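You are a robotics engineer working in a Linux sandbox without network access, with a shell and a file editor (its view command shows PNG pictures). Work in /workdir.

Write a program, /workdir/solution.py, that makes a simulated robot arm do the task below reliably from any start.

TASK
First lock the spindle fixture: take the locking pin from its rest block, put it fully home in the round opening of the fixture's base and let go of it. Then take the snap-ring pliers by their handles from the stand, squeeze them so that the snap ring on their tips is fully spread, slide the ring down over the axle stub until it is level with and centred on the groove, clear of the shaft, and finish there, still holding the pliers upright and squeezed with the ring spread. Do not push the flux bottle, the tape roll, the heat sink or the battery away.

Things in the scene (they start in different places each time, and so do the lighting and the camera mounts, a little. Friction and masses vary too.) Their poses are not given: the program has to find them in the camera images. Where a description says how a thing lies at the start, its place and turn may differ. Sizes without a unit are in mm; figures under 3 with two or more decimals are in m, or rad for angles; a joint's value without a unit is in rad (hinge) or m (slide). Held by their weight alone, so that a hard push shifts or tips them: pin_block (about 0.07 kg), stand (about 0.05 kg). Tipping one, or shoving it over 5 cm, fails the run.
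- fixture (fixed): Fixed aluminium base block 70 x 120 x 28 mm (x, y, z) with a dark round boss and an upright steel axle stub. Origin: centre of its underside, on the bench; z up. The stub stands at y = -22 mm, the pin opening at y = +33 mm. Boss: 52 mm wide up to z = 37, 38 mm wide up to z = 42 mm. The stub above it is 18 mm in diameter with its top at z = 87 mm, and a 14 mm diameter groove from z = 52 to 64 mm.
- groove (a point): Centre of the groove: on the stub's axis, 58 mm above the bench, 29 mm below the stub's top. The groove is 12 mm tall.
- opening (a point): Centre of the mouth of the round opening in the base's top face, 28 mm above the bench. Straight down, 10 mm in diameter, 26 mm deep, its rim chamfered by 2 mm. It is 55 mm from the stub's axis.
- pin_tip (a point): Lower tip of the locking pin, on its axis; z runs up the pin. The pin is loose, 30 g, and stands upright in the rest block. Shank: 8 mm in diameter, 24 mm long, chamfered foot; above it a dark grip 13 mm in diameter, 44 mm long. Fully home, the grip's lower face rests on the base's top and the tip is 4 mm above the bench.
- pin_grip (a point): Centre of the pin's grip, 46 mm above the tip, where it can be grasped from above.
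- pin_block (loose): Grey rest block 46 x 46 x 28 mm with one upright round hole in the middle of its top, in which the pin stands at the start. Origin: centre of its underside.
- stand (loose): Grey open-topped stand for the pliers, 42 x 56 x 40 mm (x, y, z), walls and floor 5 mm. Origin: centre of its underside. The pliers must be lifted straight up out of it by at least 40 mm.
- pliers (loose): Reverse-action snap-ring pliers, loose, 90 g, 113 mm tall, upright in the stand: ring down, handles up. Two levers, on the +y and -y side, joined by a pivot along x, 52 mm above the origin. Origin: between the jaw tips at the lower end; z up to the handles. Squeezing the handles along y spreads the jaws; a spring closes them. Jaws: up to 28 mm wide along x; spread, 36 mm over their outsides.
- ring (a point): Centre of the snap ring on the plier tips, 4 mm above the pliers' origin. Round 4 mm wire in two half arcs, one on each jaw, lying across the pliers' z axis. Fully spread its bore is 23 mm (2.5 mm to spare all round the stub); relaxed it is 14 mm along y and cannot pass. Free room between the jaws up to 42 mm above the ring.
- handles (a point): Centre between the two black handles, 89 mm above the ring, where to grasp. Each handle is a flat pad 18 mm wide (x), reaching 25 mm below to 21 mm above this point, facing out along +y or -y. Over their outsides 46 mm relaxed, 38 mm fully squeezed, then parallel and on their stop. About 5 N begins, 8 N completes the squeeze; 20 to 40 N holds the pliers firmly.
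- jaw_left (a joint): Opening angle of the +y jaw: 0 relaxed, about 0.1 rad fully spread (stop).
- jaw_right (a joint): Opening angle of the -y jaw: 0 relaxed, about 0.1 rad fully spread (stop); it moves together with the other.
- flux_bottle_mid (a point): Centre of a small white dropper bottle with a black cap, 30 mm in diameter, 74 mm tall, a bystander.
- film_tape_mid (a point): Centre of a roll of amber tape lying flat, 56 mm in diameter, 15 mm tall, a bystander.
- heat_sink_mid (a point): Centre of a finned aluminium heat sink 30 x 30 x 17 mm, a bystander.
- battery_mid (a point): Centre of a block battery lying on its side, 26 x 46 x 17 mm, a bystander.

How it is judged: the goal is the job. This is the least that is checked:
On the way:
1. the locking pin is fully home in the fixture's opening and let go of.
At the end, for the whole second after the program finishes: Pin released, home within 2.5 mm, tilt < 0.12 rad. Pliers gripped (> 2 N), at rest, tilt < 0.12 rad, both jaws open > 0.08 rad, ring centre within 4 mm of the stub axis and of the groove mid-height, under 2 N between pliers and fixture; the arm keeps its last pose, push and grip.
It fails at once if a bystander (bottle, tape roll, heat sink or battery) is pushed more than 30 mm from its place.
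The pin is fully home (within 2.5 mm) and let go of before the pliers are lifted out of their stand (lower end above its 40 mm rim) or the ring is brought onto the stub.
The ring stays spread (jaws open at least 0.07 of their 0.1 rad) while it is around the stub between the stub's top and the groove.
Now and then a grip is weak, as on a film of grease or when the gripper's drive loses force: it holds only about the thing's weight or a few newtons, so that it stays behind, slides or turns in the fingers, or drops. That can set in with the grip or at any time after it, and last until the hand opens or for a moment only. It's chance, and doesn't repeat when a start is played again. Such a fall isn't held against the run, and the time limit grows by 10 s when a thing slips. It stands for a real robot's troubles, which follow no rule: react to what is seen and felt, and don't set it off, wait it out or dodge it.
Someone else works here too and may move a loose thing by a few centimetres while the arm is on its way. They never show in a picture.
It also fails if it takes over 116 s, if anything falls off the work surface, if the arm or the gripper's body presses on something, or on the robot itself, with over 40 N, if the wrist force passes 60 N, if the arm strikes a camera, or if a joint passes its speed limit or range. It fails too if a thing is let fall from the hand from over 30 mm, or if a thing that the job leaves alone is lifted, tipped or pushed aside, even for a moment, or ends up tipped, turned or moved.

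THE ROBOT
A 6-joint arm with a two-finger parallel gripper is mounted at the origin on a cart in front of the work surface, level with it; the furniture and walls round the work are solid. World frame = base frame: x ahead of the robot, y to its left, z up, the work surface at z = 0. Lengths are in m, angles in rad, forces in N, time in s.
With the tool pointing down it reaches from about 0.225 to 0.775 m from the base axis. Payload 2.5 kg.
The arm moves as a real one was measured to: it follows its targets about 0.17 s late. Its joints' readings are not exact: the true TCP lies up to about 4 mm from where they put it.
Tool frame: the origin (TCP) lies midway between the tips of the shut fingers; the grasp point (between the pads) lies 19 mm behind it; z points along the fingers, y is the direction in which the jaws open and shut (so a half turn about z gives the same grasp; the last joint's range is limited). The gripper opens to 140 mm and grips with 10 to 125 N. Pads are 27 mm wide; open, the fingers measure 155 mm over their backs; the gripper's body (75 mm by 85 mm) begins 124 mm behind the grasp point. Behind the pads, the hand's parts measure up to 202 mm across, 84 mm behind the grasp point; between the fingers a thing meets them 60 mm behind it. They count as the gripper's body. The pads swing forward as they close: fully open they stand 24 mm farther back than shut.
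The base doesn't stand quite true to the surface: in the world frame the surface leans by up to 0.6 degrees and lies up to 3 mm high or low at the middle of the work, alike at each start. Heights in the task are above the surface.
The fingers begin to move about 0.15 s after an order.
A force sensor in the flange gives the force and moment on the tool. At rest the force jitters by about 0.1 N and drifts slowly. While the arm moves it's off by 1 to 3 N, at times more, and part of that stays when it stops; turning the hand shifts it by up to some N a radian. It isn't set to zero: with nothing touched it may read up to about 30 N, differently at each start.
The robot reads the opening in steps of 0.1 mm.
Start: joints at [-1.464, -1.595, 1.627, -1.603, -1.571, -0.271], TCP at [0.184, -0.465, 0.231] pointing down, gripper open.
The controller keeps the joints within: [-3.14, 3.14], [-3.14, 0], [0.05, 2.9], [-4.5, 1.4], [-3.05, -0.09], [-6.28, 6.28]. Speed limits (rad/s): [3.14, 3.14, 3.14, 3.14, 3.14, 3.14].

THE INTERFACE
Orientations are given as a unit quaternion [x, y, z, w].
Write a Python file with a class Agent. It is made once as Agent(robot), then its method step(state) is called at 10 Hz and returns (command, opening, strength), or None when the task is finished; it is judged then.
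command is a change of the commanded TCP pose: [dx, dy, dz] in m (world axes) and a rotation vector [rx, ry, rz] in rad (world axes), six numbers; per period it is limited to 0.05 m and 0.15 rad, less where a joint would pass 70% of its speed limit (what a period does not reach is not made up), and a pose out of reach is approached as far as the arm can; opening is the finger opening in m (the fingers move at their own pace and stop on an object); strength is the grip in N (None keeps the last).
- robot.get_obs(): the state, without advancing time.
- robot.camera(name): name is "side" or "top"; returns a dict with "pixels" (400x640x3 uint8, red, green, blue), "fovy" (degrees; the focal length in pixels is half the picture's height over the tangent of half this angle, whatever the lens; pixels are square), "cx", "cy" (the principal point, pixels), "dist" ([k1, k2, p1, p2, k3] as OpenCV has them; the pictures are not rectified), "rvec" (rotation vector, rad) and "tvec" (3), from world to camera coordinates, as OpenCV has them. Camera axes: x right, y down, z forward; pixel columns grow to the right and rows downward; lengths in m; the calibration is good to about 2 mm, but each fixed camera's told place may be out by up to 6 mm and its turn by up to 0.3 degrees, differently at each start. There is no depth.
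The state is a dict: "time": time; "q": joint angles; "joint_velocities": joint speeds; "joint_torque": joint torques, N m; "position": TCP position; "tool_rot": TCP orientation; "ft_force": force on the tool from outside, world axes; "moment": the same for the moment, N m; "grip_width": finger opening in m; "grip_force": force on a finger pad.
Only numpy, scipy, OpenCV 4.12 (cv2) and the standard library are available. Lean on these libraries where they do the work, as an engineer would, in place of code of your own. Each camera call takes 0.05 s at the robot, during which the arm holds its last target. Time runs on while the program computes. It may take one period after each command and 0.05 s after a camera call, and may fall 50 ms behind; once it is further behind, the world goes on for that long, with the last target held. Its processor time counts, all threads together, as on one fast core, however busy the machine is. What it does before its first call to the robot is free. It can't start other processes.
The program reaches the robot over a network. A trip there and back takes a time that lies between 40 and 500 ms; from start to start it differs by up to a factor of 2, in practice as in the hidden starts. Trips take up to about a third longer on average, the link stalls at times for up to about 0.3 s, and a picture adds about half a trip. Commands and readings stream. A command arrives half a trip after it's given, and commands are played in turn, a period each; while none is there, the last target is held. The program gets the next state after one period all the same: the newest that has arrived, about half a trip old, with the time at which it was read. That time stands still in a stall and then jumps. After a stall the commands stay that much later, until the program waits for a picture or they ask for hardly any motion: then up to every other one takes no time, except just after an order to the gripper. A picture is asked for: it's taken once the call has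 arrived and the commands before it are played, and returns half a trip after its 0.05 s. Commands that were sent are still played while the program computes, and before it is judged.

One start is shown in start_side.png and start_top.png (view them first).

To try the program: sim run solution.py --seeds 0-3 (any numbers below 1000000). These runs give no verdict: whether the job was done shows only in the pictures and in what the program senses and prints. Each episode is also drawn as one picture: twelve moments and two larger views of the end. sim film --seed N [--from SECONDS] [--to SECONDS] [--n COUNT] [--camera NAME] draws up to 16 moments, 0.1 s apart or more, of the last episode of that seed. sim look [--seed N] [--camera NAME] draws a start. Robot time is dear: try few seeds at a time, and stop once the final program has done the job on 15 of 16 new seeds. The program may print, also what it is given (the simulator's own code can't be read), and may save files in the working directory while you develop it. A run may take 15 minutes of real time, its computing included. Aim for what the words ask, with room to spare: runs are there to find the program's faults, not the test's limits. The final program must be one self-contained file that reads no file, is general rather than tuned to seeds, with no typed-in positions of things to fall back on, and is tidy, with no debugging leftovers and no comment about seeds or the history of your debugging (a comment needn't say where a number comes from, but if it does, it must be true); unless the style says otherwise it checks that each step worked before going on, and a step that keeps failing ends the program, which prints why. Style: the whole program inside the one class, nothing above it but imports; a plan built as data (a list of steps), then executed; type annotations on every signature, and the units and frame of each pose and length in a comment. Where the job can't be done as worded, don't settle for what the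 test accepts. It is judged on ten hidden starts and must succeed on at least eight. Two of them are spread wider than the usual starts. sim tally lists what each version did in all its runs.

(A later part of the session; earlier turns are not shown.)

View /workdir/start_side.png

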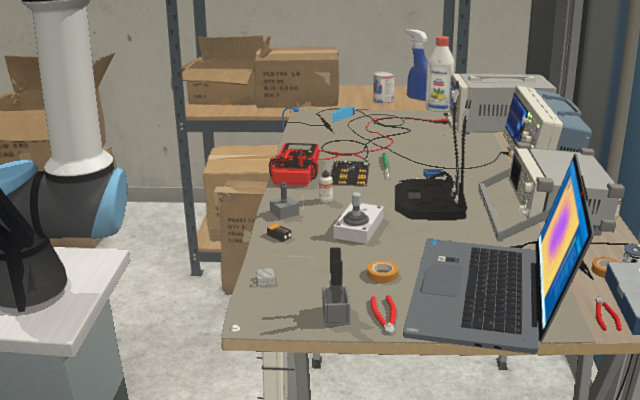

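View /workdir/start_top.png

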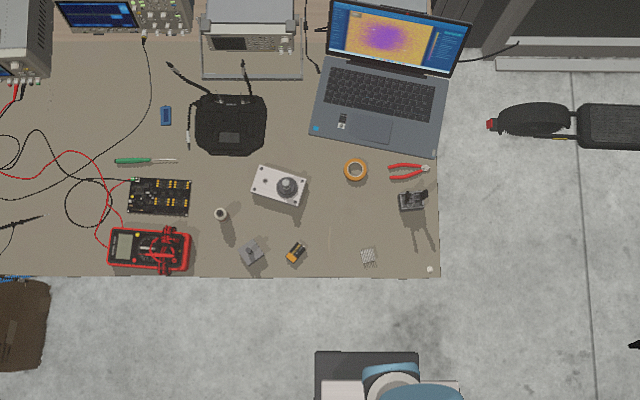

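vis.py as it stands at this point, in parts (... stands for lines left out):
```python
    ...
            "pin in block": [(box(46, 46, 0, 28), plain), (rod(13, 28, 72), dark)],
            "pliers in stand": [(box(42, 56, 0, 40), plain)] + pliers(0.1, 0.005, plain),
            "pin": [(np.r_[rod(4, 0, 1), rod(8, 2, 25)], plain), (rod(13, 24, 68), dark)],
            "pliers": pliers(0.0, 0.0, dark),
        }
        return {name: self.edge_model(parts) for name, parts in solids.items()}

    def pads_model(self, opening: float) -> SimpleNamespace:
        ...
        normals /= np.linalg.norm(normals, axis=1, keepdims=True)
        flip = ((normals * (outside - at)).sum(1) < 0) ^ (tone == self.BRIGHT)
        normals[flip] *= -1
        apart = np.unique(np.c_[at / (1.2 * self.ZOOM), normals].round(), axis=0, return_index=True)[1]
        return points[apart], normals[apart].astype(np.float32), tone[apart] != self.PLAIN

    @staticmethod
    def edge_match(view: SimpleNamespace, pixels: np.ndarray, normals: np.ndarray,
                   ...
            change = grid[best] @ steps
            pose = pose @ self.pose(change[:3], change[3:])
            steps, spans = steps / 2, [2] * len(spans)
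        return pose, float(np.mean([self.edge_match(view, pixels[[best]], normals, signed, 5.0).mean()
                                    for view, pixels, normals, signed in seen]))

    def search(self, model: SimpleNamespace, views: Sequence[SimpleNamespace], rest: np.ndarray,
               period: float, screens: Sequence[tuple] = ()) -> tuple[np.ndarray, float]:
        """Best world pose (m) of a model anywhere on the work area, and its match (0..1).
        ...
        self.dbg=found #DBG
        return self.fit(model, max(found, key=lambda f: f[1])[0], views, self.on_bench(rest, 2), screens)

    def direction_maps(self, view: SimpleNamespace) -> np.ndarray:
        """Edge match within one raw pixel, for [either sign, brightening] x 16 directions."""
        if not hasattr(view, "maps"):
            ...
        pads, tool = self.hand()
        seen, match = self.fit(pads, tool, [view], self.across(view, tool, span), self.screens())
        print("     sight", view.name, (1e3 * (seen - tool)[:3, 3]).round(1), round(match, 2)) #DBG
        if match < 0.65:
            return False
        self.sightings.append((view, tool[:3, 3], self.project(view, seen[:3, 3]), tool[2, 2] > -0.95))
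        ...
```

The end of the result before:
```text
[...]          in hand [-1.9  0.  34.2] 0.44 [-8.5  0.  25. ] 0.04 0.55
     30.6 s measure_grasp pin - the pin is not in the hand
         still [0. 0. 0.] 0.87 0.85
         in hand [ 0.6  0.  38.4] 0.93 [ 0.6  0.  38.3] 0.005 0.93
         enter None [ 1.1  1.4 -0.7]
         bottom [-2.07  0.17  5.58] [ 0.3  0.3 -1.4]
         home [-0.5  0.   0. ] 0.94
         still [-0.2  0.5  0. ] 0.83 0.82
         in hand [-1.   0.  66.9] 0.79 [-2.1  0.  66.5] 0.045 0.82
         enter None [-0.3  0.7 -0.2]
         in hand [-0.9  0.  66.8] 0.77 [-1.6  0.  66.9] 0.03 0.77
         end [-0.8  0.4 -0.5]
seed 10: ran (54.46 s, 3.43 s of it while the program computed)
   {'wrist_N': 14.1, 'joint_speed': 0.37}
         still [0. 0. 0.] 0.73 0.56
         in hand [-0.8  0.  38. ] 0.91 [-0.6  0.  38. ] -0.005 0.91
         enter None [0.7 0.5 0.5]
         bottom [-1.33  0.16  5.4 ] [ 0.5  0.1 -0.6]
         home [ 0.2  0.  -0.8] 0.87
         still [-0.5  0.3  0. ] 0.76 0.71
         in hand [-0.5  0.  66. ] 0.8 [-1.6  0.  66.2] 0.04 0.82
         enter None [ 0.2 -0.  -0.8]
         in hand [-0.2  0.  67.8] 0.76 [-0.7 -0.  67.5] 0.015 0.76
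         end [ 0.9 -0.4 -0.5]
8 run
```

```bash
cd /workdir; grep -A14 '^seed 7:' o.txt; sim film --seed 7 --from 11.5 --to 15.4 --n 12; python3 -c "
import pickle,numpy as np
np.set_printoptions(suppress=True,precision=1)
log,_,_=pickle.load(open('d/s9.pkl','rb'))
for st,T,o in log:
  if 16.6<st['time']<19.8 or 26<st['time']<28.5: print(round(st['time'],2),st['position']*1e3,st['ft_force'],round(st['grip_force'],1),round(st['grip_width'],4))
"; cp $(ls -t pics/* | head -1) pics/z.png
```

View /workdir/pics/z.png

```text
seed 7: stopped at 15.38 s: the force at the wrist passed 60 N (15.38 s, 2.94 s of it while the program computed)
  peaks (forces smoothed over 0.04 s; joint_speed as a share of its limit): {'wrist_N': 64.73, 'joint_speed': 0.32}
  printed:
         sight top [ 1.6 -3.   0.4] 0.95
         sight side [-4.1 -0.2 -0.1] 0.95
         sight top [ 2.6 -1.9  0.5] 0.84
         sight side [-2.4 -0.1 -0. ] 0.91
      9.2 s register_cameras - done
         found pliers in stand [612.5   8.    0.4] -0.07 0.83
         found fixture [541.6 123.5   0.4] -0.27 0.93
         found pin in block [612.1  12.3   2.8] 1.52 0.78
      9.2 s find_things - done
seed 8: ran (56.74 s, 3.52 s of it while the program computed)
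  peaks (forces smoothed over 0.04 s; joint_speed as a share of its limit): {'wrist_N': 15.82, 'joint_speed': 0.38}
  printed:
picture: /workdir/pics/part_0_7.png
16.68 [637.   51.2  88.6] [-4.2  0.5 -3.8] 0.0 0.045
16.78 [636.9  51.2  81.2] [-4.8 -0.2 -3.4] 0.0 0.045
16.87 [636.7  51.3  74. ] [-3.2  0.  -4.2] 0.0 0.045
16.97 [636.5  51.3  65.1] [-4.3  0.  -4.6] 0.0 0.045
17.04 [636.4  51.4  58.8] [-4.4 -0.5 -4.8] 0.0 0.045
17.2 [636.1  51.5  48.6] [-4.1  0.6 -4.6] 0.0 0.045
17.3 [636.   51.5  45.3] [-3.7 -0.5 -4.2] 0.0 0.045
17.4 [636.   51.6  44. ] [-3.5  0.2 -3.8] 0.0 0.045
17.48 [636.   51.6  43.7] [-3.9  0.3 -3.2] 0.0 0.045
17.58 [636.   51.6  43.6] [-3.7  0.3 -3.1] 0.0 0.0401
17.68 [636.   51.6  43.5] [-3.8  0.1 -3.4] 0.0 0.0391
17.77 [636.   51.6  43.5] [-3.8 -0.2 -3. ] 0.0 0.033
17.88 [636.1  51.6  43.5] [-3.5  0.2 -3.4] 0.0 0.0271
17.98 [636.   51.6  43.5] [-3.5  0.3 -3.3] 0.0 0.021
18.06 [636.1  51.6  43.5] [-4.   0.2 -3.1] 0.0 0.0151
18.18 [636.1  51.5  43.6] [-4.2 -0.1 -2.6] 19.4 0.0118
18.27 [636.1  51.5  43.6] [-3.7  0.  -2.6] 19.4 0.0118
18.4 [636.1  51.6  43.5] [-3.5  0.  -3.4] 5.7 0.0126
18.49 [636.1  51.6  43.5] [-3.8  0.1 -3.4] 1.5 0.0129
18.59 [636.1  51.6  43.5] [-3.9  0.1 -2.9] 1.4 0.0129
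18.68 [636.1  51.6  43.5] [-3.7  0.  -3.1] 1.4 0.0129
18.77 [636.1  51.6  43.5] [-3.8  0.  -3. ] 1.4 0.0129
18.9 [636.   51.6  43.9] [-3.9  0.3 -3.5] 1.4 0.0129
19.0 [636.   51.6  45.6] [-3.8  0.1 -4.5] 1.3 0.0129
19.1 [636.   51.6  49.2] [-4.3 -0.4 -4.7] 1.2 0.0129
19.18 [636.   51.6  53.1] [-4.6 -0.6 -5. ] 1.1 0.0129
19.27 [636.   51.6  59.5] [-3.7  0.2 -4.8] 1.4 0.0129
19.39 [636.1  51.6  68.1] [-3.8 -0.1 -4.5] 1.4 0.0128
19.48 [636.1  51.6  74.9] [-3.6 -0.7 -4.1] 0.0 0.0108
19.52 [636.1  51.5  77.2] [-3.2 -0.2 -4.6] 0.0 0.0014
19.62 [636.2  51.5  83.7] [-4.6  0.  -4.2] 0.0 0.0
19.78 [636.2  51.5  90.9] [-3.2  0.5 -4. ] 0.0 0.0
26.02 [636.3  51.1  52.1] [-3.9  0.1 -3.8] 0.0 0.045
26.07 [636.2  51.1  49.8] [-3.7  0.4 -4.1] 0.0 0.045
26.21 [636.2  51.1  45.1] [-3.9 -0.  -3.7] 0.0 0.045
26.27 [636.2  51.1  44.3] [-4.2  0.1 -4. ] 0.0 0.045
26.39 [636.3  51.1  43.8] [-3.8  0.3 -3.3] 0.0 0.0394
26.49 [636.3  51.1  43.7] [-4.3  0.4 -3.8] 0.0 0.0333
26.62 [636.3  51.1  43.6] [-3.8  0.4 -4. ] 0.0 0.0282
26.73 [636.3  51.1  43.6] [-3.9  0.2 -3.7] 0.0 0.0217
26.83 [636.3  51.1  43.6] [-3.8  0.6 -3.7] 0.0 0.0156
26.88 [636.3  51.1  43.6] [-3.9  0.5 -4.1] 0.0 0.0151
26.98 [636.4  51.   43.7] [-4.2  0.4 -2.7] 19.4 0.0118
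27.12 [636.4  51.   43.7] [-4.1  0.5 -2.9] 19.4 0.0118
27.22 [636.4  51.   43.7] [-4.3  0.4 -3. ] 19.4 0.0118
27.32 [636.4  51.   43.7] [-4.4  0.3 -2.6] 19.4 0.0118
27.43 [636.4  51.   43.7] [-4.2  0.4 -2.8] 19.4 0.0118
27.52 [636.4  51.   43.7] [-4.3  0.1 -3. ] 19.4 0.0118
27.59 [636.4  51.   43.7] [-4.4  0.4 -2.8] 19.4 0.0118
27.69 [636.2  51.1  44. ] [-3.6  0.6 -4.3] 19.3 0.0118
27.83 [636.2  51.1  46.7] [-4.2 -0.6 -5.4] 19.3 0.0118
27.93 [636.2  51.1  50.9] [-4.5 -0.5 -5.4] 4.1 0.0126
28.03 [636.2  51.1  56.8] [-4.7  0.6 -5.9] 3.5 0.0126
28.11 [636.3  51.1  62. ] [-5.1 -0.4 -4.9] 2.3 0.0126
28.21 [636.3  51.1  69.4] [-4. -0. -5.] 2.9 0.0124
28.32 [636.4  51.   77.9] [-3.6  0.4 -4.9] 0.0 0.0004
28.42 [636.4  51.   83.8] [-3.6  0.1 -3.8] 0.0 0.0
```

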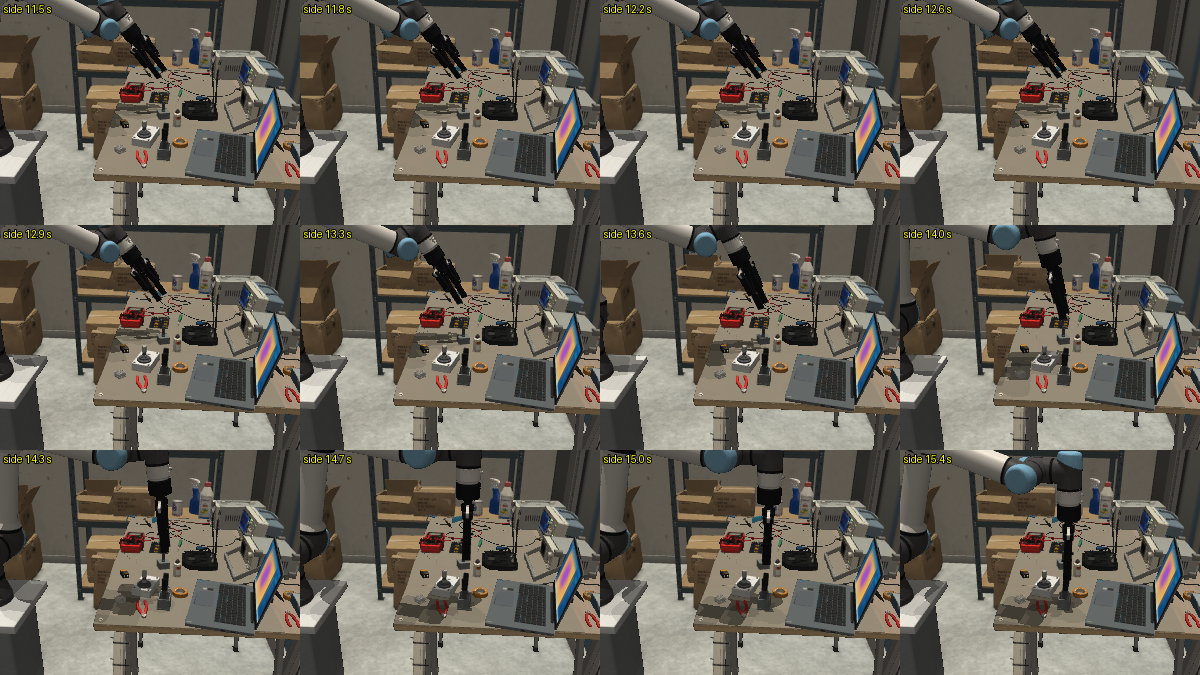

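```bash
cd /workdir; python3 - <<'E'
s=open('vis.py').read()
def rep(a,b):
    global s
    assert a in s,a
    s=s.replace(a,b)
rep('''        apart = np.unique(np.c_[at / (1.2 * self.ZOOM), normals].round(), axis=0, return_index=True)[1]
        return points[apart], normals[apart].astype(np.float32), tone[apart] != self.PLAIN
''','''        keep = np.unique(np.c_[at / (1.2 * self.ZOOM), normals].round(), axis=0, return_index=True)[1]
        if (model.tone == self.DARK).all():  # dark on dark makes no edge: keep the outer silhouette
            beside = np.c_[at[keep] + 0.5 * self.ZOOM * normals[keep], np.ones(len(keep))]
            behind = self.apply(self.camera_pose(view), 3 * beside @ np.linalg.inv(view.lens).T)
            keep = keep[~self.hidden(model, pose, view, behind)]
        return points[keep], normals[keep].astype(np.float32), tone[keep] != self.PLAIN
''')
rep('''        return pose, float(np.mean([self.edge_match(view, pixels[[best]], normals, signed, 5.0).mean()
                                    for view, pixels, normals, signed in seen]))
''','''        return pose, sum(float(self.edge_match(view, pixels[[best]], normals, signed, 5.0).mean())
                         for view, pixels, normals, signed in seen) / len(views)
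''')
rep('''            "pliers": pliers(0.0, 0.0, dark),
''','''            "pliers": pliers(0.0, 0.0, dark),
            "relaxed pliers": pliers(0.1, 0.0, dark),
''')
i=s.index('    def search(');j=s.index('    def direction_maps')
s=s[:i]+'''    def search(self, name: str, rest: np.ndarray, period: float,
               only_new: bool = False) -> tuple[np.ndarray, float]:
        """Best world pose (m) of a model anywhere on the work area, and its match (0..1).

        rest is its world pose when it rests at the origin; it looks alike every period (rad) of yaw.
        only_new keeps to the places that have darkened since the first top view.
        """
        model, screens = self.models[name], self.screens(name)
        (x0, x1), (y0, y1) = self.WORK_AREA
        places = np.array(list(product(np.arange(x0, x1, 0.0035), np.arange(y0, y1, 0.0035), [0.0])))
        middle = self.apply(rest, model.points.mean(0)) * (0, 0, 1)
        window = np.ones((25, 25))
        greys = [view.image.max(2) for view in self.scene]
        masks = [cv2.erode(grey, window) < 0.82 * cv2.dilate(grey, window) for grey in greys]  # not bare bench
        if only_new:
            darker = np.uint8(greys[0] < 0.85 * self.first_top.image.max(2))
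            masks[0] &= cv2.dilate(cv2.erode(darker, np.ones((4, 4))), window) > 0
        else:
            for _, other in screens:
                places = places[np.linalg.norm(places - other[:3, 3], axis=1) > 0.04]
        for view, mask in zip(self.scene, masks):
            u, v = self.project(view, places + middle).astype(int).T
            places = places[mask.take(v * mask.shape[1] + u, mode="clip")]
        if not len(places):
            return rest, 0.0
        turns = [self.pose(rotvec=(0, 0, yaw)) @ rest for yaw in np.arange(0, period, np.pi / 18)]
        scores = np.array([sum(self.rough_match(model, turn, places, view) for view in self.scene)
                           for turn in turns])
        found, best = [], scores.max(0)
        for _ in range(10):
            i = best.argmax()
            best[np.linalg.norm(places - places[i], axis=1) < 0.008] = -np.inf
            found.append(self.fit(model, self.pose(places[i]) @ turns[scores[:, i].argmax()], self.scene,
                                  self.on_bench(rest, 2), screens, levels=2))
        self.dbg=found #DBG
        return self.fit(model, max(found, key=lambda f: f[1])[0], self.scene, self.on_bench(rest, 2), screens)

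    def rough_match(self, model: SimpleNamespace, pose: np.ndarray, shifts: np.ndarray,
                    view: SimpleNamespace) -> np.ndarray:
        """Quick score of a model at a world pose moved by each of many shifts (m, world)."""
        maps = self.direction_maps(view)
        matrix = np.diag([1, 1, self.ZOOM]) @ view.lens @ np.linalg.inv(self.camera_pose(view))[:3]
        points, normals, signed = self.outline(model, self.pose(shifts.mean(0)) @ pose, view)
        directions = np.round(np.arctan2(normals[:, 1], normals[:, 0]) * 8 / np.pi).astype(int) % 16
        rays = np.float32(self.apply(matrix @ pose, points))
        moves = np.float32(matrix[:, :3] @ shifts.T)
        score = np.zeros(len(shifts), np.float32)
        for i in np.linspace(0, len(points) - 1, 64).astype(int):
            moved = moves + rays[i][:, None]
            u, v = (moved[:2] / moved[2] + 0.5).astype(np.int32)
            score += maps[int(signed[i]), directions[i]].take(v * maps.shape[3] + u, mode="clip")
        return score

'''+s[j:]
rep("if match < 0.65:","if match < 0.72:")
open('vis.py','w').write(s)

s=open('top.py').read()
motion=s[s.index('    # ------------------------------------------------------------------ motion'):]
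new='''    """Locks the spindle fixture with its pin, then holds the spread snap ring at the stub's groove.

    Lengths are in m, angles in rad, forces in N and times in s unless a comment says otherwise.
    A pose is a 4x4 matrix. "World" is the base frame as the arm's own readings give it: both
    cameras are registered to it on the finger pads. Things are found by fitting edge models.
    """

    # A motion yields one robot command a period and returns None, or the reason why it failed.
    Motion = Generator[tuple, None, Optional[str]]

    # The plan: (method, the thing it handles, method to go back to for that thing on failure).
    PLAN = [
        ("register_cameras", None, "register_cameras"),
        ("find_things", None, "find_things"),
        ("find_if_lost", "pin", "find_if_lost"),
        ("take", "pin", "find_if_lost"),
        ("bring_to_fixture", "pin", "find_if_lost"),
        ("push_home", "pin", "bring_to_fixture"),
        ("leave_home", "pin", "find_if_lost"),
        ("find_if_lost", "pliers", "find_if_lost"),
        ("take", "pliers", "find_if_lost"),
        ("bring_to_fixture", "pliers", "find_if_lost"),
        ("slide_over_stub", "pliers", "bring_to_fixture"),
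        ("hold_at_groove", "pliers", "hold_at_groove"),
    ]
    TRIES = 5  # failures of one step that end the program

    ZOOM = 2  # enlargement of the pictures
    DARK, PLAIN, BRIGHT = -1, 0, 1  # tone of a solid against whatever lies behind it
    WORK_AREA = ((0.35, 0.76), (-0.17, 0.55))  # m, world x and y: the part of the bench searched
    OUT_OF_VIEW = (0.36, -0.28, 0.2)  # m, world: TCP place from which the arm hides none of it
    TRAVEL_Z = 0.18  # m, world: TCP height at which hand and load pass over everything

    PIN_HOME = (0.0, 0.033, 0.004)  # m, fixture frame: the pin's tip when fully home
    STUB_TOP = (0.0, -0.022, 0.087)  # m, fixture frame
    AT_GROOVE = (0.0, -0.022, 0.054)  # m, fixture frame: the pliers' origin with the ring in the groove

    HANDLING = {
        "pin": SimpleNamespace(
            holder="pin in block", free="pin",  # models: with its holder; alone and not gripped
            seat=0.004,  # m, holder frame: height of its origin in the holder
            tcp=0.038, tcp_lying=0.042, top=0.068,  # m, own z: TCP when taken upright, when lying; top
            lying_z=0.0065,  # m above a surface: its axis when it lies there
            mouth=(0.0, 0.033, 0.028),  # m, fixture frame: its origin where it could first touch
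            open=0.045, loose=0.024, width=0.012,  # m, finger openings: to approach, just free, gripping
            grip=18.0),  # N
        "pliers": SimpleNamespace(  # fields, units and frames as above
            holder="pliers in stand", free="relaxed pliers",
            seat=0.005,
            tcp=0.069, tcp_lying=0.082, top=0.114,
            lying_z=0.011,
            mouth=(0.0, -0.022, 0.086),
            open=0.075, loose=0.054, width=0.036,
            grip=35.0),
    }

    def __init__(self, robot: Any) -> None:
        cv2.setNumThreads(1)
        self.robot = robot
        self.models = self.build_models()
        self.camera_error = {"top": np.zeros(6), "side": np.zeros(6)}  # m and rad, camera frame
        self.arm_warp = np.eye(4)  # affine map (m) from true to arm-reported world coordinates
        self.sightings: list[tuple] = []  # (view, world TCP in m, its pixel, whether the hand leant)
        self.scene: list[SimpleNamespace] = []  # latest top and side views without the arm
        self.first_top: Optional[SimpleNamespace] = None
        self.things: dict[str, np.ndarray] = {}  # world poses (m) of what is on the bench, by model
        self.status = {"pin": "in holder", "pliers": "in holder"}  # or lost, fallen, held, home
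        self.in_hand = np.eye(4)  # pose (m) of the held thing in the tool frame
        self.taken_from: dict[str, np.ndarray] = {}  # world poses (m) of things when gripped in their holders
        self.force_zero = np.zeros(3)  # N, world axes: the wrist's reading with nothing touched
        self.target = np.eye(4)  # commanded world TCP pose (m)
        self.opening, self.strength = 0.05, 20.0  # commanded finger opening (m) and grip (N)
        self.state: dict = {}
        self.runner = self.execute()

    def step(self, state: dict) -> Optional[tuple]:
        """The next (TCP change in m and rad along world axes, opening in m, grip in N), or None."""
        self.state = state
        return next(self.runner, None)

    def execute(self) -> Motion:
        """Run the plan, going back as it says after a failure."""
        self.target = self.tool()
        failures = [0] * len(self.PLAN)
        index = 0
        while index < len(self.PLAN):
            method, thing, go_back = self.PLAN[index]
            problem = None
            if thing is None:
                problem = yield from getattr(self, method)()
            elif self.status[thing] != "home":
                problem = yield from getattr(self, method)(thing)
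            if problem is None:
                print(f"{self.state['time']:5.1f} s", method, thing, "- done") #DBG
                index += 1
                continue
            failures[index] += 1
            print(f"{self.state['time']:.1f} s, {method}: {problem}.")
            if failures[index] == self.TRIES:
                print(f"Giving up: {method} has failed {self.TRIES} times.")
                return problem
            index = [entry[:2] for entry in self.PLAN].index((go_back, thing))
        print("Done: the pin is home and the spread ring is held at the groove.")
        return None

    # ------------------------------------------------------------------ steps

    def register_cameras(self) -> Motion:
        """Show the finger pads to both cameras, against plain bench, at each end of the work area."""
        if not self.scene:
            self.scene = [self.look("top"), self.look("side")]
            self.first_top = self.scene[0]
        pads = self.pads_model(self.opening)
        twist = self.pose(rotvec=(0, 0, 0.5))  # rad, tool frame: shows each camera two faces of a pad
        for ys in ((-0.08, -0.04, 0.0, 0.04), (0.28, 0.32, 0.36, 0.4)):  # m, world
            spots = [self.tool_down((x, y, 0.17), lean=0.65) @ twist
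                     for x in np.arange(0.47, 0.64, 0.03) for y in ys]
            spots.sort(key=lambda spot: self.clutter(self.apply(spot, pads.points), self.scene))
            for spot in spots[:3]:
                yield from self.move(spot)
                yield from self.hold(4)
                if all(self.sight_hand(self.look(camera), 14) for camera in ("top", "side")):
                    break
            else:
                return "the cameras do not show the finger pads"
        self.register()
        return None

    def find_things(self) -> Motion:
        """Find the pliers, the fixture and the pin in the views without the arm."""
        for name, period in (("pliers in stand", np.pi), ("fixture", 2 * np.pi), ("pin in block", np.pi / 2)):
            pose, match = self.search(name, np.eye(4), period)
            print("     found", name, (pose[:3, 3] * 1e3).round(1), round(self.heading(pose), 2), round(match, 2)) #DBG
            if match < 0.64:
                yield from self.survey()
                return f"no sign of the {name}"
            self.things[name] = pose
        return None

    def find_if_lost(self, name: str) -> Motion:
        """If a thing is not where it was, look for it in the fixture, in its holder or lying about."""
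        if self.status[name] != "lost":
            return None
        spec = self.HANDLING[name]
        for model in (spec.holder, spec.free):
            self.things.pop(model, None)
        yield from self.survey()
        if name == "pin" and self.confirm_home(self.scene):
            return None
        holder, match = self.search(spec.holder, np.eye(4), np.pi)
        print("     holder", (holder[:3, 3] * 1e3).round(1), round(match, 2)) #DBG
        if match > 0.64 and self.shows(spec.free, holder @ self.pose((0, 0, spec.seat)), self.scene,
                                       self.screens() + [(self.models[spec.holder], holder)]):
            self.things[spec.holder], self.status[name] = holder, "in holder"
            return None
        for surface in (0.0, 0.028):  # m, world z: the bench; the top of the fixture or the rest block
            flat = self.pose((-spec.top / 2, 0, surface + spec.lying_z), (0, np.pi / 2, 0))
            pose, match = self.search(spec.free, flat, 2 * np.pi, only_new=True)
            print("     lying", (pose[:3, 3] * 1e3).round(1), pose[:3, 2], round(match, 2)) #DBG
            if match > 0.66:
                self.things[spec.free], self.status[name] = pose, "fallen"
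                return None
        return f"no sign of the {name} in a pose that the hand can take"

    def take(self, name: str) -> Motion:
        """Get a thing firmly into the hand."""
        way = self.take_fallen if self.status[name] == "fallen" else self.take_from_holder
        problem = yield from way(name)
        if problem is None:
            self.status[name] = "held"
        return problem

    def bring_to_fixture(self, name: str) -> Motion:
        """Carry a thing to above its place and see how it sits between the pads."""
        seen = False
        if self.in_hand[2, 2] < -0.95:  # in line with the fingers, so that it shows from the side
            seen = yield from self.inspect(name, self.pose((0, 0, 0.03)) @ self.mouth_pose(name))
        if not seen and not self.hand_is_empty(name):
            seen = yield from self.inspect(name, self.plain_spot(name))
        if self.hand_is_empty(name):
            self.status[name] = "lost"
            return f"the {name} slipped out of the hand"
        if not seen or name == "pliers" and not self.grip_is_firm(name):
            yield from self.put_back(name)
            return f"the hand had a poor hold on the {name}"
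        return None

    def push_home(self, name: str) -> Motion:
        """Feel the pin into the opening and lower it until its grip rests on the base."""
        problem = yield from self.enter(name)
        if problem or not self.grip_is_firm(name):  # once in the opening, a slipping pin slides home
            return problem
        yield from self.shift_z(-0.0175, 0.025)
        yield from self.settle()
        yield from self.creep(0.007, 0.0012)
        print("     bottom", self.state["ft_force"] - self.force_zero, ((self.tool() @ self.in_hand)[:3, 3] - self.apply(self.things["fixture"], self.PIN_HOME)) * 1e3) #DBG
        proud = (self.tool() @ self.in_hand)[2, 3] - self.apply(self.things["fixture"], self.PIN_HOME)[2]
        return "the pin stopped short of home" if proud > 0.003 else None

    def leave_home(self, name: str) -> Motion:
        """Let go of the pin, rise, and see that it stands fully home."""
        yield from self.let_go(0.03)
        yield from self.shift_z(self.TRAVEL_Z - self.target[2, 3], 0.15)
        if self.confirm_home([self.look("side")]):
            return None
        self.status[name] = "lost"
        return "the side view does not show the pin home"

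    def slide_over_stub(self, name: str) -> Motion:
        """Feel the spread ring over the stub's top and take it down to the groove."""
        problem = yield from self.enter(name)
        if problem:
            return problem
        if not self.grip_is_firm(name):
            return "the ring is no longer spread"
        groove = self.apply(self.things["fixture"], self.AT_GROOVE)
        yield from self.shift_z(groove[2] - (self.target @ self.in_hand)[2, 3], 0.03)
        return None

    def hold_at_groove(self, name: str) -> Motion:
        """Check that the ring is spread, level with the groove and free of the shaft, or mend that."""
        yield from self.hold(4)
        view = self.look("side")
        before = self.in_hand
        seen = self.see_in_hand(name, view, trusted=True)
        if not self.grip_is_firm(name) or self.in_hand[2, 3] - before[2, 3] > 0.008:
            yield from self.let_go(self.HANDLING[name].loose)  # the stub keeps the pliers standing
            yield from self.grip(name)
            self.see_in_hand(name, self.look("side"))
            return "the grip gave way and had to be renewed"
        pliers, groove = self.target @ self.in_hand, self.apply(self.things["fixture"], self.AT_GROOVE)
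        print("     end", self.state["ft_force"] - self.force_zero, (pliers[:3, 3] - groove) * 1e3, seen) #DBG
        if abs(pliers[2, 3] - groove[2]) > 0.0015 or np.linalg.norm(pliers[:2, 2]) > 0.04:
            yield from self.move(self.tool_for(groove, np.arctan2(pliers[1, 0], pliers[0, 0])), 0.015)
            return "the pliers had shifted in the hand"
        force = self.state["ft_force"]
        push = force - self.force_zero
        if np.linalg.norm(push) > 1.5:
            start = self.target
            yield from self.move(self.pose(0.0012 * push / np.linalg.norm(push)) @ start)
            yield from self.settle()
            if (force - self.state["ft_force"]) @ push > np.linalg.norm(push):
                return "the ring was touching the shaft"
            yield from self.move(start)  # giving way eased nothing: it was the sensor's drift
            yield from self.settle()
        return None if self.grip_is_firm(name) else "the ring is no longer spread"

    # ------------------------------------------------------------------ gripping

    def take_from_holder(self, name: str) -> Motion:
        """Hover over a thing, make sure that it is still there, grip it and see that it lifts."""
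        spec = self.HANDLING[name]
        self.opening = spec.open
        yield from self.travel(self.pose((0, 0, spec.top + 0.025 - spec.tcp)) @ self.grasp_pose(name))
        yield from self.hold(4)
        view = self.look("side")
        self.improve_registration(view, spec.holder)
        if self.has_moved(spec.holder, view):
            self.status[name] = "lost"
            return f"someone has moved the {name}"
        yield from self.move(self.grasp_pose(name), 0.09)
        yield from self.hold(2)
        yield from self.grip(name)
        if self.hand_is_empty(name):
            self.status[name] = "lost"
        self.in_hand = self.pose((0, 0, spec.tcp), (np.pi, 0, 0))
        gripped_at = self.target
        if self.grip_is_firm(name):
            yield from self.shift_z(0.015, 0.05)
            yield from self.settle()
        if not self.grip_is_firm(name):
            self.strength = 10.0  # N: lets the thing slide back up the pads if it has sagged
            yield from self.move(gripped_at, 0.03)
            yield from self.let_go(spec.open)
            return f"no firm grip on the {name}"
        self.taken_from[name] = gripped_at @ self.in_hand
        del self.things[spec.holder]
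        return None

    def take_fallen(self, name: str) -> Motion:
        """Lay a fallen thing on free bench, its tip towards +x, and grip it there with the hand leaning.

        Leaning the hand as far the other way then brings the thing upright.
        """
        spec = self.HANDLING[name]
        fallen = self.things.pop(spec.free)
        self.status[name] = "lost"
        self.opening = spec.loose + 0.006
        lift = 0.0015 + self.pad_setback(self.opening)  # m, world z: frees the closing pads of the surface
        below = self.apply(fallen, (0, 0, spec.tcp_lying)) - (0, 0, spec.lying_z)  # m, world: on the surface
        yield from self.travel(self.tool_down(below + (0, 0, 0.005 - lift), np.arctan2(-fallen[1, 2], -fallen[0, 2])))
        yield from self.settle()
        yield from self.creep(0.008, 0.0018)
        yield from self.shift_z(lift)
        yield from self.grip(name)
        if self.grip_is_firm(name):
            x, y = self.free_bench(below)
            yield from self.travel(self.tool_down((x, y, self.things["fixture"][2, 3] + 0.006)))
            yield from self.settle()
            yield from self.creep(0.008, 0.0018)
            bench = self.target[2, 3] - 0.0012  # m, world z
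            yield from self.let_go(spec.loose)
            yield from self.move(self.tool_down((x, y, bench + 0.0115), lean=np.pi / 4))
            yield from self.hold(3)
            yield from self.grip(name)
            laid = self.pose((x + spec.tcp_lying, y, bench + spec.lying_z), (0, -np.pi / 2, 0))
            self.in_hand = np.linalg.inv(self.target) @ laid
        if self.grip_is_firm(name):
            return None
        yield from self.let_go(spec.loose)
        return f"no firm grip on the fallen {name}"

    def put_back(self, name: str) -> Motion:
        """Return a thing to its holder, gripping so lightly that it slides rather than jams."""
        spec = self.HANDLING[name]
        origin = self.taken_from[name]
        seated = origin @ np.linalg.inv(self.in_hand)
        self.strength = 10.0
        yield from self.travel(self.pose((0, 0, 0.05)) @ seated)
        yield from self.settle()
        if not self.hand_is_empty(name):
            self.see_in_hand(name, self.look("side"), trusted=True)
            yield from self.move(self.pose((0, 0, 0.04)) @ origin @ np.linalg.inv(self.in_hand))
            yield from self.shift_z(-0.037, 0.03)
            yield from self.hold(2)
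        yield from self.let_go(spec.open)
        self.status[name] = "lost"

    def grip(self, name: str) -> Motion:
        """Close on a thing slowly, lest the first pad to arrive knock it over, and wait for the force."""
        spec = self.HANDLING[name]
        self.strength = spec.grip
        while self.opening > spec.width - 0.004:
            self.opening -= 0.006
            yield from self.hold(1)
        self.opening = 0.0
        yield from self.wait_for(lambda: self.grip_is_firm(name), 1.8)

    def let_go(self, opening: float) -> Motion:
        """Open the fingers to an opening (m) and wait until they are there."""
        self.opening = opening
        yield from self.wait_for(lambda: self.state["grip_width"] > opening - 0.003, 2.0)

    def grip_is_firm(self, name: str) -> bool:
        """Whether the fingers stand at the thing's width and press on it about as hard as ordered."""
        return (abs(self.state["grip_width"] - self.HANDLING[name].width) < 0.0025
                and self.state["grip_force"] > 0.5 * self.strength)

    def hand_is_empty(self, name: str) -> bool:
        """Whether the fingers have closed well past the thing's width."""
        return self.state["grip_width"] < 0.5 * self.HANDLING[name].width

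    # ------------------------------------------------------------------ choosing poses

    def grasp_pose(self, name: str) -> np.ndarray:
        """World TCP pose (m) for gripping a thing in its holder."""
        spec = self.HANDLING[name]
        holder = self.things[spec.holder]
        place = self.apply(holder, (0, 0, spec.seat + spec.tcp))
        if name == "pliers":
            return self.tool_down(place, self.heading(holder))
        return self.roomiest(lambda yaw: self.tool_down(place, yaw))

    def mouth_pose(self, name: str) -> np.ndarray:
        """World TCP pose (m) that holds a thing upright just where it begins to go into the fixture."""
        mouth = self.apply(self.things["fixture"], self.HANDLING[name].mouth)
        return self.roomiest(lambda yaw: self.tool_for(mouth, yaw))

    def tool_for(self, origin: np.ndarray, yaw: float) -> np.ndarray:
        """World TCP pose (m) that holds the thing upright at a yaw (rad), its origin at a world point (m)."""
        return self.pose(origin, (0, 0, yaw)) @ np.linalg.inv(self.in_hand)

    def roomiest(self, tool_at: Callable[[float], np.ndarray]) -> np.ndarray:
        """Of the world TCP poses (m) for each yaw (rad), the least turned with room for hand and wrist."""
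        tall = [(self.apply(self.things["fixture"], self.STUB_TOP), 0.009)]  # m: world top, radius
        if "pliers in stand" in self.things:
            tall.append((self.apply(self.things["pliers in stand"], (0, 0, 0.12)), 0.04))
        hand = [(0, side * (0.025 if back < 0.05 else 0.06), -back)  # m, tool frame
                for back in np.arange(0, 0.2, 0.02) for side in np.linspace(-1, 1, 7)]

        def cost(yaw: float) -> float:
            """Shortfall of room (m) at a yaw (rad), plus a little for turning."""
            tool = tool_at(yaw)
            points = self.apply(tool, hand)
            gaps = [np.hypot(np.maximum(np.linalg.norm((points - top)[:, :2], axis=1) - radius, 0),
                             np.maximum(points[:, 2] - top[2], 0)).min() for top, radius in tall]
            reach = np.linalg.norm(self.apply(tool, (0, 0, -0.34))[:2])  # m: wrist from the base axis
            strain = max(0.38 - reach, reach - 0.66, 0) if tool[2, 2] > -0.95 else 0
            return strain + max(0.03 - min(gaps), 0) + 0.001 * abs(yaw)

        return tool_at(min(np.radians(np.arange(-170, 171, 10)), key=cost))

    def plain_spot(self, name: str) -> np.ndarray:
        """World TCP pose (m) near the fixture at which the side camera has plain bench behind the load."""
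        near = self.things["fixture"][:2, 3]
        points = self.apply(self.in_hand, self.models[name].points)
        spots = [self.tool_down((x, y, self.TRAVEL_Z)) for x in np.arange(0.45, 0.67, 0.015)
                 for y in np.arange(max(near[1] - 0.35, -0.2), near[1] + 0.1, 0.04)]
        return min(spots, key=lambda spot: self.clutter(self.apply(spot, points), self.scene[1:])
                   + 0.25 * np.linalg.norm(spot[:2, 3] - near))

    def free_bench(self, near: np.ndarray) -> tuple[float, float]:
        """World x and y (m) of a patch that was bare in the first view, close to a world point (m)."""
        patch = np.array([(-0.1, -0.04, 0), (0.09, 0.04, 0)])  # m, world axes: room for hand and thing
        return min(product(np.arange(0.52, 0.61, 0.02), np.arange(-0.08, 0.42, 0.01)),
                   key=lambda xy: self.clutter(patch + (*xy, 0), [self.first_top])
                   + 0.03 * np.linalg.norm(near[:2] - xy))

    # ------------------------------------------------------------------ feeling the way

    def enter(self, name: str) -> Motion:
        """Feel a thing 4 mm down past the rim it has to pass, moving aside whenever it lands on it."""
        above = self.pose((0, 0, 0.003)) @ self.mouth_pose(name)
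        aside = np.zeros(2)  # m, world x and y, as are the guesses
        yield from self.travel(above)
        for guess in ((0, 0.003), (0, -0.003), (0.003, 0), (-0.003, 0), (0, 0)):
            yield from self.settle()
            if self.hand_is_empty(name) or name == "pliers" and not self.grip_is_firm(name):
                return f"the grip on the {name} gave way"
            self.force_zero = self.state["ft_force"]
            push = yield from self.creep(0.007, 0.0024)
            print("     enter", push, (self.state["ft_force"] - self.force_zero).round(1)) #DBG
            if push is None:
                return None
            sideways = np.linalg.norm(push[:2])  # a chamfer or round wire pushes towards the middle
            aside = aside + 0.002 * push[:2] / sideways if sideways > 0.5 * push[2] else np.array(guess)
            yield from self.shift_z(above[2, 3] - self.target[2, 3])
            yield from self.move(self.pose((*aside, 0)) @ above)
        return f"the way down is blocked for the {name}"

    def creep(self, distance: float, lead: float) -> Generator[tuple, None, Optional[np.ndarray]]:
        """Go down by distance (m, world) until something resists; returns that force (N, world) or None.

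        The command never runs more than lead (m) ahead of the readings, which bounds the force
        however late they come.
        """
        zero, floor = self.state["ft_force"], self.target[2, 3] - distance
        deadline = self.state["time"] + 10.0
        while self.state["position"][2] > floor + 0.0005:
            height, push = self.state["position"][2], self.state["ft_force"] - zero
            stuck = push[2] > 4.0 or self.state["time"] > deadline
            goal = height if stuck else max(floor, height - lead, self.target[2, 3] - lead / 4)
            yield from self.send(self.pose((0, 0, goal - self.target[2, 3])) @ self.target)
            if stuck:
                return push
        return None

    # ------------------------------------------------------------------ checking by sight

    def survey(self) -> Motion:
        """Take the arm out of the way and renew the views of the bench."""
        yield from self.travel(self.tool_down(self.OUT_OF_VIEW))
        yield from self.hold(2)
        self.scene = [self.look("top"), self.look("side")]

    def inspect(self, name: str, spot: np.ndarray) -> Generator[tuple, None, bool]:
        """Take the held thing to a world TCP pose (m) and measure it there; False if it does not show."""
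        yield from self.travel(spot)
        yield from self.hold(4)
        view = self.look("side")
        self.improve_registration(view, "fixture")
        return self.see_in_hand(name, view)

    def see_in_hand(self, name: str, view: SimpleNamespace, trusted: bool = False) -> bool:
        """Update the held thing's pose in the tool frame from a view; False if it does not show.

        It can slide along the pads and turn between them. A large change has to match clearly
        better than a small one, and a trusted pose takes no small change.
        """
        spec = self.HANDLING[name]
        model = self.models[name if self.state["grip_width"] < spec.width + 0.005 else spec.free]
        tool, screens = self.tool(), self.screens() + [self.hand()]
        along_x, along_z = 0.001 * np.eye(6)[[0, 2]]  # m, the thing's frame
        swing = 0.04 * np.array([-spec.tcp, 0, 0, 0, 1, 0])  # m and rad, the thing's frame: about the TCP
        near, match = self.fit(model, tool @ self.in_hand, [view], [(along_x, 1), (along_z, 1)], screens)
        far, far_match = self.fit(model, tool @ self.in_hand, [view],
                                  [(1.5 * along_x, 8), (2 * along_z, 15), (swing, 7)], screens)
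        h, g = np.linalg.inv(tool @ self.in_hand) @ near, np.linalg.inv(tool @ self.in_hand) @ far #DBG
        print("     in hand", (h[:3, 3] * 1e3).round(1), round(match, 2), (g[:3, 3] * 1e3).round(1), round(g[0, 2], 3), round(far_match, 2)) #DBG
        if max(match, far_match) < 0.78:
            return False
        if far_match > match + 0.05:
            self.in_hand = np.linalg.inv(tool) @ far
        elif not trusted:
            self.in_hand = np.linalg.inv(tool) @ near
        return True

    def has_moved(self, name: str, view: SimpleNamespace) -> bool:
        """Whether a side view shows a thing somewhere else than it was found, or not at all."""
        known, screens = self.things[name], self.screens(name) + [self.hand()]
        (then, match_then), (now, match_now) = (
            self.fit(self.models[name], known, [picture], self.on_bench(known, span)[:2], screens)
            for picture, span in ((self.scene[1], 1), (view, 30)))
        print("     still", ((now - then)[:3, 3] * 1e3).round(1), round(match_then, 2), round(match_now, 2)) #DBG
        return np.linalg.norm((now - then)[:3, 3]) > 0.005 or match_now < 0.65 * match_then

    def shows(self, name: str, pose: np.ndarray, views: Sequence[SimpleNamespace],
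              screens: Sequence[tuple]) -> bool:
        """Whether the views show a model within about a millimetre of a world pose (m)."""
        print("     shows", name, self.fit(self.models[name], pose, views, [(0.001 * axis, 1) for axis in np.eye(6)[:3]], screens, levels=1)[1]) #DBG
        nearby = [(0.001 * axis, 1) for axis in np.eye(6)[:3]]
        return self.fit(self.models[name], pose, views, nearby, screens, levels=1)[1] > 0.6

    def confirm_home(self, views: Sequence[SimpleNamespace]) -> bool:
        """Note the pin as home if the views show it upright in the opening and all the way down."""
        home = self.things["fixture"] @ self.pose(self.PIN_HOME)
        seen, _ = self.fit(self.models["pin"], home, views, [(0.0005 * np.eye(6)[2], 40)], self.screens(), levels=1)
        print("     home", ((seen - home)[2, 3] * 1e3).round(1)) #DBG
        if abs(seen[2, 3] - home[2, 3]) > 0.0022 or not self.shows("pin", home, views, self.screens()):
            return False
        self.things["pin"], self.status["pin"] = home, "home"
        return True

    def improve_registration(self, view: SimpleNamespace, name: str) -> None:
        """Add a view of the hand to the registration and refine a thing's world pose with it."""
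        if self.sight_hand(view, 2):
            self.register()
            known = self.things[name]
            self.things[name], _ = self.fit(self.models[name], known, self.scene,
                                            self.on_bench(known, 1), self.screens(name))

    def screens(self, *but: str) -> list[tuple]:
        """(model, world pose in m) of the things on the bench, but for those named."""
        return [(self.models[name], pose) for name, pose in self.things.items() if name not in but]

    def hand(self) -> tuple:
        """(model, world pose in m) of the finger pads as they are now."""
        return self.pads_model(self.state["grip_width"]), self.tool()

'''
s=new+motion
i=s.index('    def travel(');j=s.index('    def settle(')
s=s[:i]+'''    def shift_z(self, rise: float, speed: float = 0.05) -> Motion:
        """Go straight up by rise (m, world z; negative is down) at a mean speed (m/s)."""
        yield from self.move(self.pose((0, 0, rise)) @ self.target, speed)

    def travel(self, goal: np.ndarray) -> Motion:
        """Go to a world TCP pose (m): straight if it is just above or below, else up, across and down."""
        change = np.abs(goal - self.target)
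        if change[:2, 3].max() > 0.005 or change[:3, :3].max() > 0.2:
            for via, speed in ((self.target.copy(), 0.13), (goal.copy(), 0.25)):
                via[2, 3] = max(via[2, 3], self.TRAVEL_Z)
                yield from self.move(via, speed)
        yield from self.move(goal, 0.15)

    def wait_for(self, condition: Callable[[], bool], patience: float) -> Motion:
        """Keep the commanded pose until a condition holds, for at most patience (s)."""
        deadline = self.state["time"] + patience
        while self.state["time"] < deadline and not condition():
            yield from self.hold(1)

'''+s[j:]
rep('''        start = self.target
        shift =''','''        start = self.target
        if np.allclose(goal, start):
            return
        shift =''')
open('top.py','w').write(s)
E
bash go.sh 7-14 'sight|- done|found'
```

```text
seed 7: ran (50.05 s, 2.88 s of it while the program computed)
   {'wrist_N': 13.51, 'joint_speed': 0.4}
         still [-0.   0.7  0. ] 0.79 0.77
         in hand [-0.5  0.   2. ] 0.94 [-0.6 -0.   2. ] -0.0 0.94
         enter None [ 0.5 -0.1  1.2]
         bottom [-0.5 -0.2  7.4] [0.32 0.02 0.05]
         home 0.0
         shows pin 0.9769163131713867
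         still [0. 0. 0.] 0.84 0.81
         in hand [-1.4  0.   1.3] 0.86 [-1.5  0.   1.3] 0.005 0.85
         enter None [0.6 0.1 0.4]
         in hand [-0.   0.  -1.2] 0.88 [-0.  0. -1.] -0.005 0.88
         end [-0.08  0.43  1.08] [ 0. -0.  0.] True
    Done: the pin is home and the spread ring is held at the groove.
seed 8: ran (55.92 s, 3.17 s of it while the program computed)
   {'wrist_N': 19.31, 'joint_speed': 0.41}
         still [-0.5  2.2  0. ] 0.9 0.81
         in hand [ 0.1 -0.   2.8] 0.9 [0.2 0.  3. ] -0.005 0.9
         enter None [0.4 0.4 1.1]
         bottom [-1.46  0.02  7.99] [ 0.32 -0.01 -0.17]
         home -1.0
         shows pin 0.7598201036453247
         still [-0.5  2.7  0. ] 0.72 0.7
         in hand [-0.4 -0.   2.8] 0.88 [-0.2 -0.   4. ] -0.005 0.89
         enter None [-0.1  0.4  0. ]
         in hand [ 0.5 -0.   0.5] 0.63 [0.7 0.  1. ] -0.01 0.67
         end [-0.24  0.01  0.01] [ 0. -0. -0.] False
    Done: the pin is home and the spread ring is held at the groove.
seed 9: ran (55.13 s, 3.22 s of it while the program computed)
   {'wrist_N': 11.46, 'joint_speed': 0.41}
         still [0.2 0.  0. ] 0.88 0.86
         in hand [ 0.5 -0.   0.4] 0.93 [ 0.2 -0.   0.5] 0.02 0.93
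         enter None [-0.4  1.9  0.4]
         bottom [-1.92  1.5   6.46] [ 0.2   0.22 -0.76]
         home -0.5
         shows pin 0.9265737533569336
         still [0.  0.2 0. ] 0.82 0.82
         in hand [-2.1 -0.   1.5] 0.58 [-1.6 -0.   1. ] -0.025 0.66
         in hand [-1.4  0.   1.1] 0.87 [-1.8  0.   1.2] 0.015 0.87
         enter None [-0.6 -0.2 -0.4]
         in hand [ 0.5 -0.   0. ] 0.87 [-0.2 -0.   0. ] 0.025 0.86
         end [ 0.11  0.2  -1.18] [ 0. -0.  0.] True
    Done: the pin is home and the spread ring is held at the groove.
seed 10: ran (52.29 s, 2.93 s of it while the program computed)
   {'wrist_N': 14.98, 'joint_speed': 0.38}
         still [-0.  0.  0.] 0.75 0.57
         in hand [-0.6  0.  -0.1] 0.91 [-0.6 -0.  -0.3] 0.0 0.91
         enter None [-0.2 -0.2 -0.6]
         bottom [-1.89  0.06  4.99] [0.19 0.03 0.04]
         home -0.5
         shows pin 0.8852207660675049
         still [-0.5  0.2  0. ] 0.76 0.71
         in hand [-0.8  0.  -0.6] 0.77 [-1.1  0.  -0.5] 0.005 0.78
         enter None [-0.3  0.4 -0.3]
         in hand [ 0.4  0.  -0. ] 0.84 [ 0.4  0.  -0. ] -0.0 0.84
         end [ 0.01  0.59 -0.93] [0. 0. 0.] True
    Done: the pin is home and the spread ring is held at the groove.
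seed 11: stopped at 46.97 s: the force at the wrist passed 60 N (46.97 s, 3.65 s of it while the program computed)
   {'wrist_N': 73.5, 'joint_speed': 0.37}
         still [0. 0. 0.] 0.82 0.82
         in hand [-0.4  0.   1.1] 0.75 [0.2 0.  1.3] -0.045 0.76
         in hand [ 0.5 -0.   0.5] 0.79 [1.1 0.  0.7] -0.035 0.79
         enter None [-0.  0. -0.]
         bottom [-0.85  0.45  6.  ] [ 0.27  0.03 -0.93]
         home -3.0
    38.7 s, leave_home: the side view does not show the pin home.
         home -2.5
         holder [579.9  36.7   0.9] 0.71
         shows pin 0.3268701657652855
         lying [549.9 490.7   5.9] [ 1.   -0.04  0.  ] 0.65
         lying [490.  161.8  34. ] [-0.73 -0.68  0.  ] 0.7
seed 12: ran (49.78 s, 2.83 s of it while the program computed)
   {'wrist_N': 10.84, 'joint_speed': 0.41}
         still [0.2 0.5 0. ] 0.76 0.76
         in hand [0.1 0.  0.6] 0.86 [-0.7  0.   1. ] 0.02 0.88
         enter None [-0.8 -0.3  0.6]
         bottom [-1.98  0.04  6.97] [ 0.27  0.07 -0.01]
         home 0.5
         shows pin 0.8769899606704712
         still [ 0.  -0.3  0. ] 0.81 0.77
         in hand [-0.3 -0.  -0.9] 0.57 [0.8 0.  1. ] -0.025 0.7
         in hand [-0.1  0.   0.5] 0.9 [-0.2  0.   0.7] 0.005 0.9
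         enter None [-0.1 -0.1  0.3]
         in hand [-0.1  0.   0.9] 0.84 [-0.2  0.   0.7] 0.005 0.85
         end [0.13 0.29 0.84] [ 0.  0. -0.] True
    Done: the pin is home and the spread ring is held at the groove.
seed 13: ran (64.58 s, 3.29 s of it while the program computed)
   {'wrist_N': 15.58, 'joint_speed': 0.4}
         still [0.  0.2 0. ] 0.78 0.7
         in hand [-0.4 -0.   0.1] 0.6 [ 8.4 -0.  10. ] 0.075 0.74
         in hand [-0.1  0.   0.4] 0.94 [-0.2  0.   0.5] -0.0 0.94
         enter None [-0.1 -0.7 -0. ]
         bottom [-1.29  0.38  5.62] [0.2  0.07 0.59]
         home -11.5
    37.4 s, leave_home: the side view does not show the pin home.
         home -0.5
         shows pin 0.7642455697059631
         still [-0.2  0.5  0. ] 0.84 0.81
         in hand [-0.9 -0.   0.4] 0.58 [-0.9  0.   0.5] 0.005 0.58
         in hand [-1.   0.   0.5] 0.89 [-1.5  0.   1. ] 0.03 0.91
         enter None [-0.2  0.2 -0.4]
         in hand [0. 0. 1.] 0.77 [0.4 0.  1. ] -0.01 0.75
         end [-0.37  0.28  0.11] [0. 0. 0.] False
    Done: the pin is home and the spread ring is held at the groove.
seed 14: ran (50.75 s, 2.85 s of it while the program computed)
   {'wrist_N': 12.25, 'joint_speed': 0.34}
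         still [-0.2  0.7  0. ] 0.89 0.67
         in hand [-0.1 -0.   0.1] 0.94 [-0.2 -0.   0.3] 0.015 0.94
         enter None [ 0.7 -0.2 -0.4]
         bottom [-0.65 -0.52  6.8 ] [ 0.26  0.02 -0.64]
         home -0.5
         shows pin 0.8421878218650818
         still [ 0.  -0.3  0. ] 0.68 0.64
         in hand [-0.9  0.   0.2] 0.84 [-1.1 -0.   0.5] 0.005 0.85
         enter None [ 0.4 -0.7 -0. ]
         in hand [0.2 0.  0. ] 0.68 [1. 0. 0.] -0.02 0.69
         end [ 0.53 -0.35  0.72] [ 0. -0. -0.] False
    Done: the pin is home and the spread ring is held at the groove.
8 run
```

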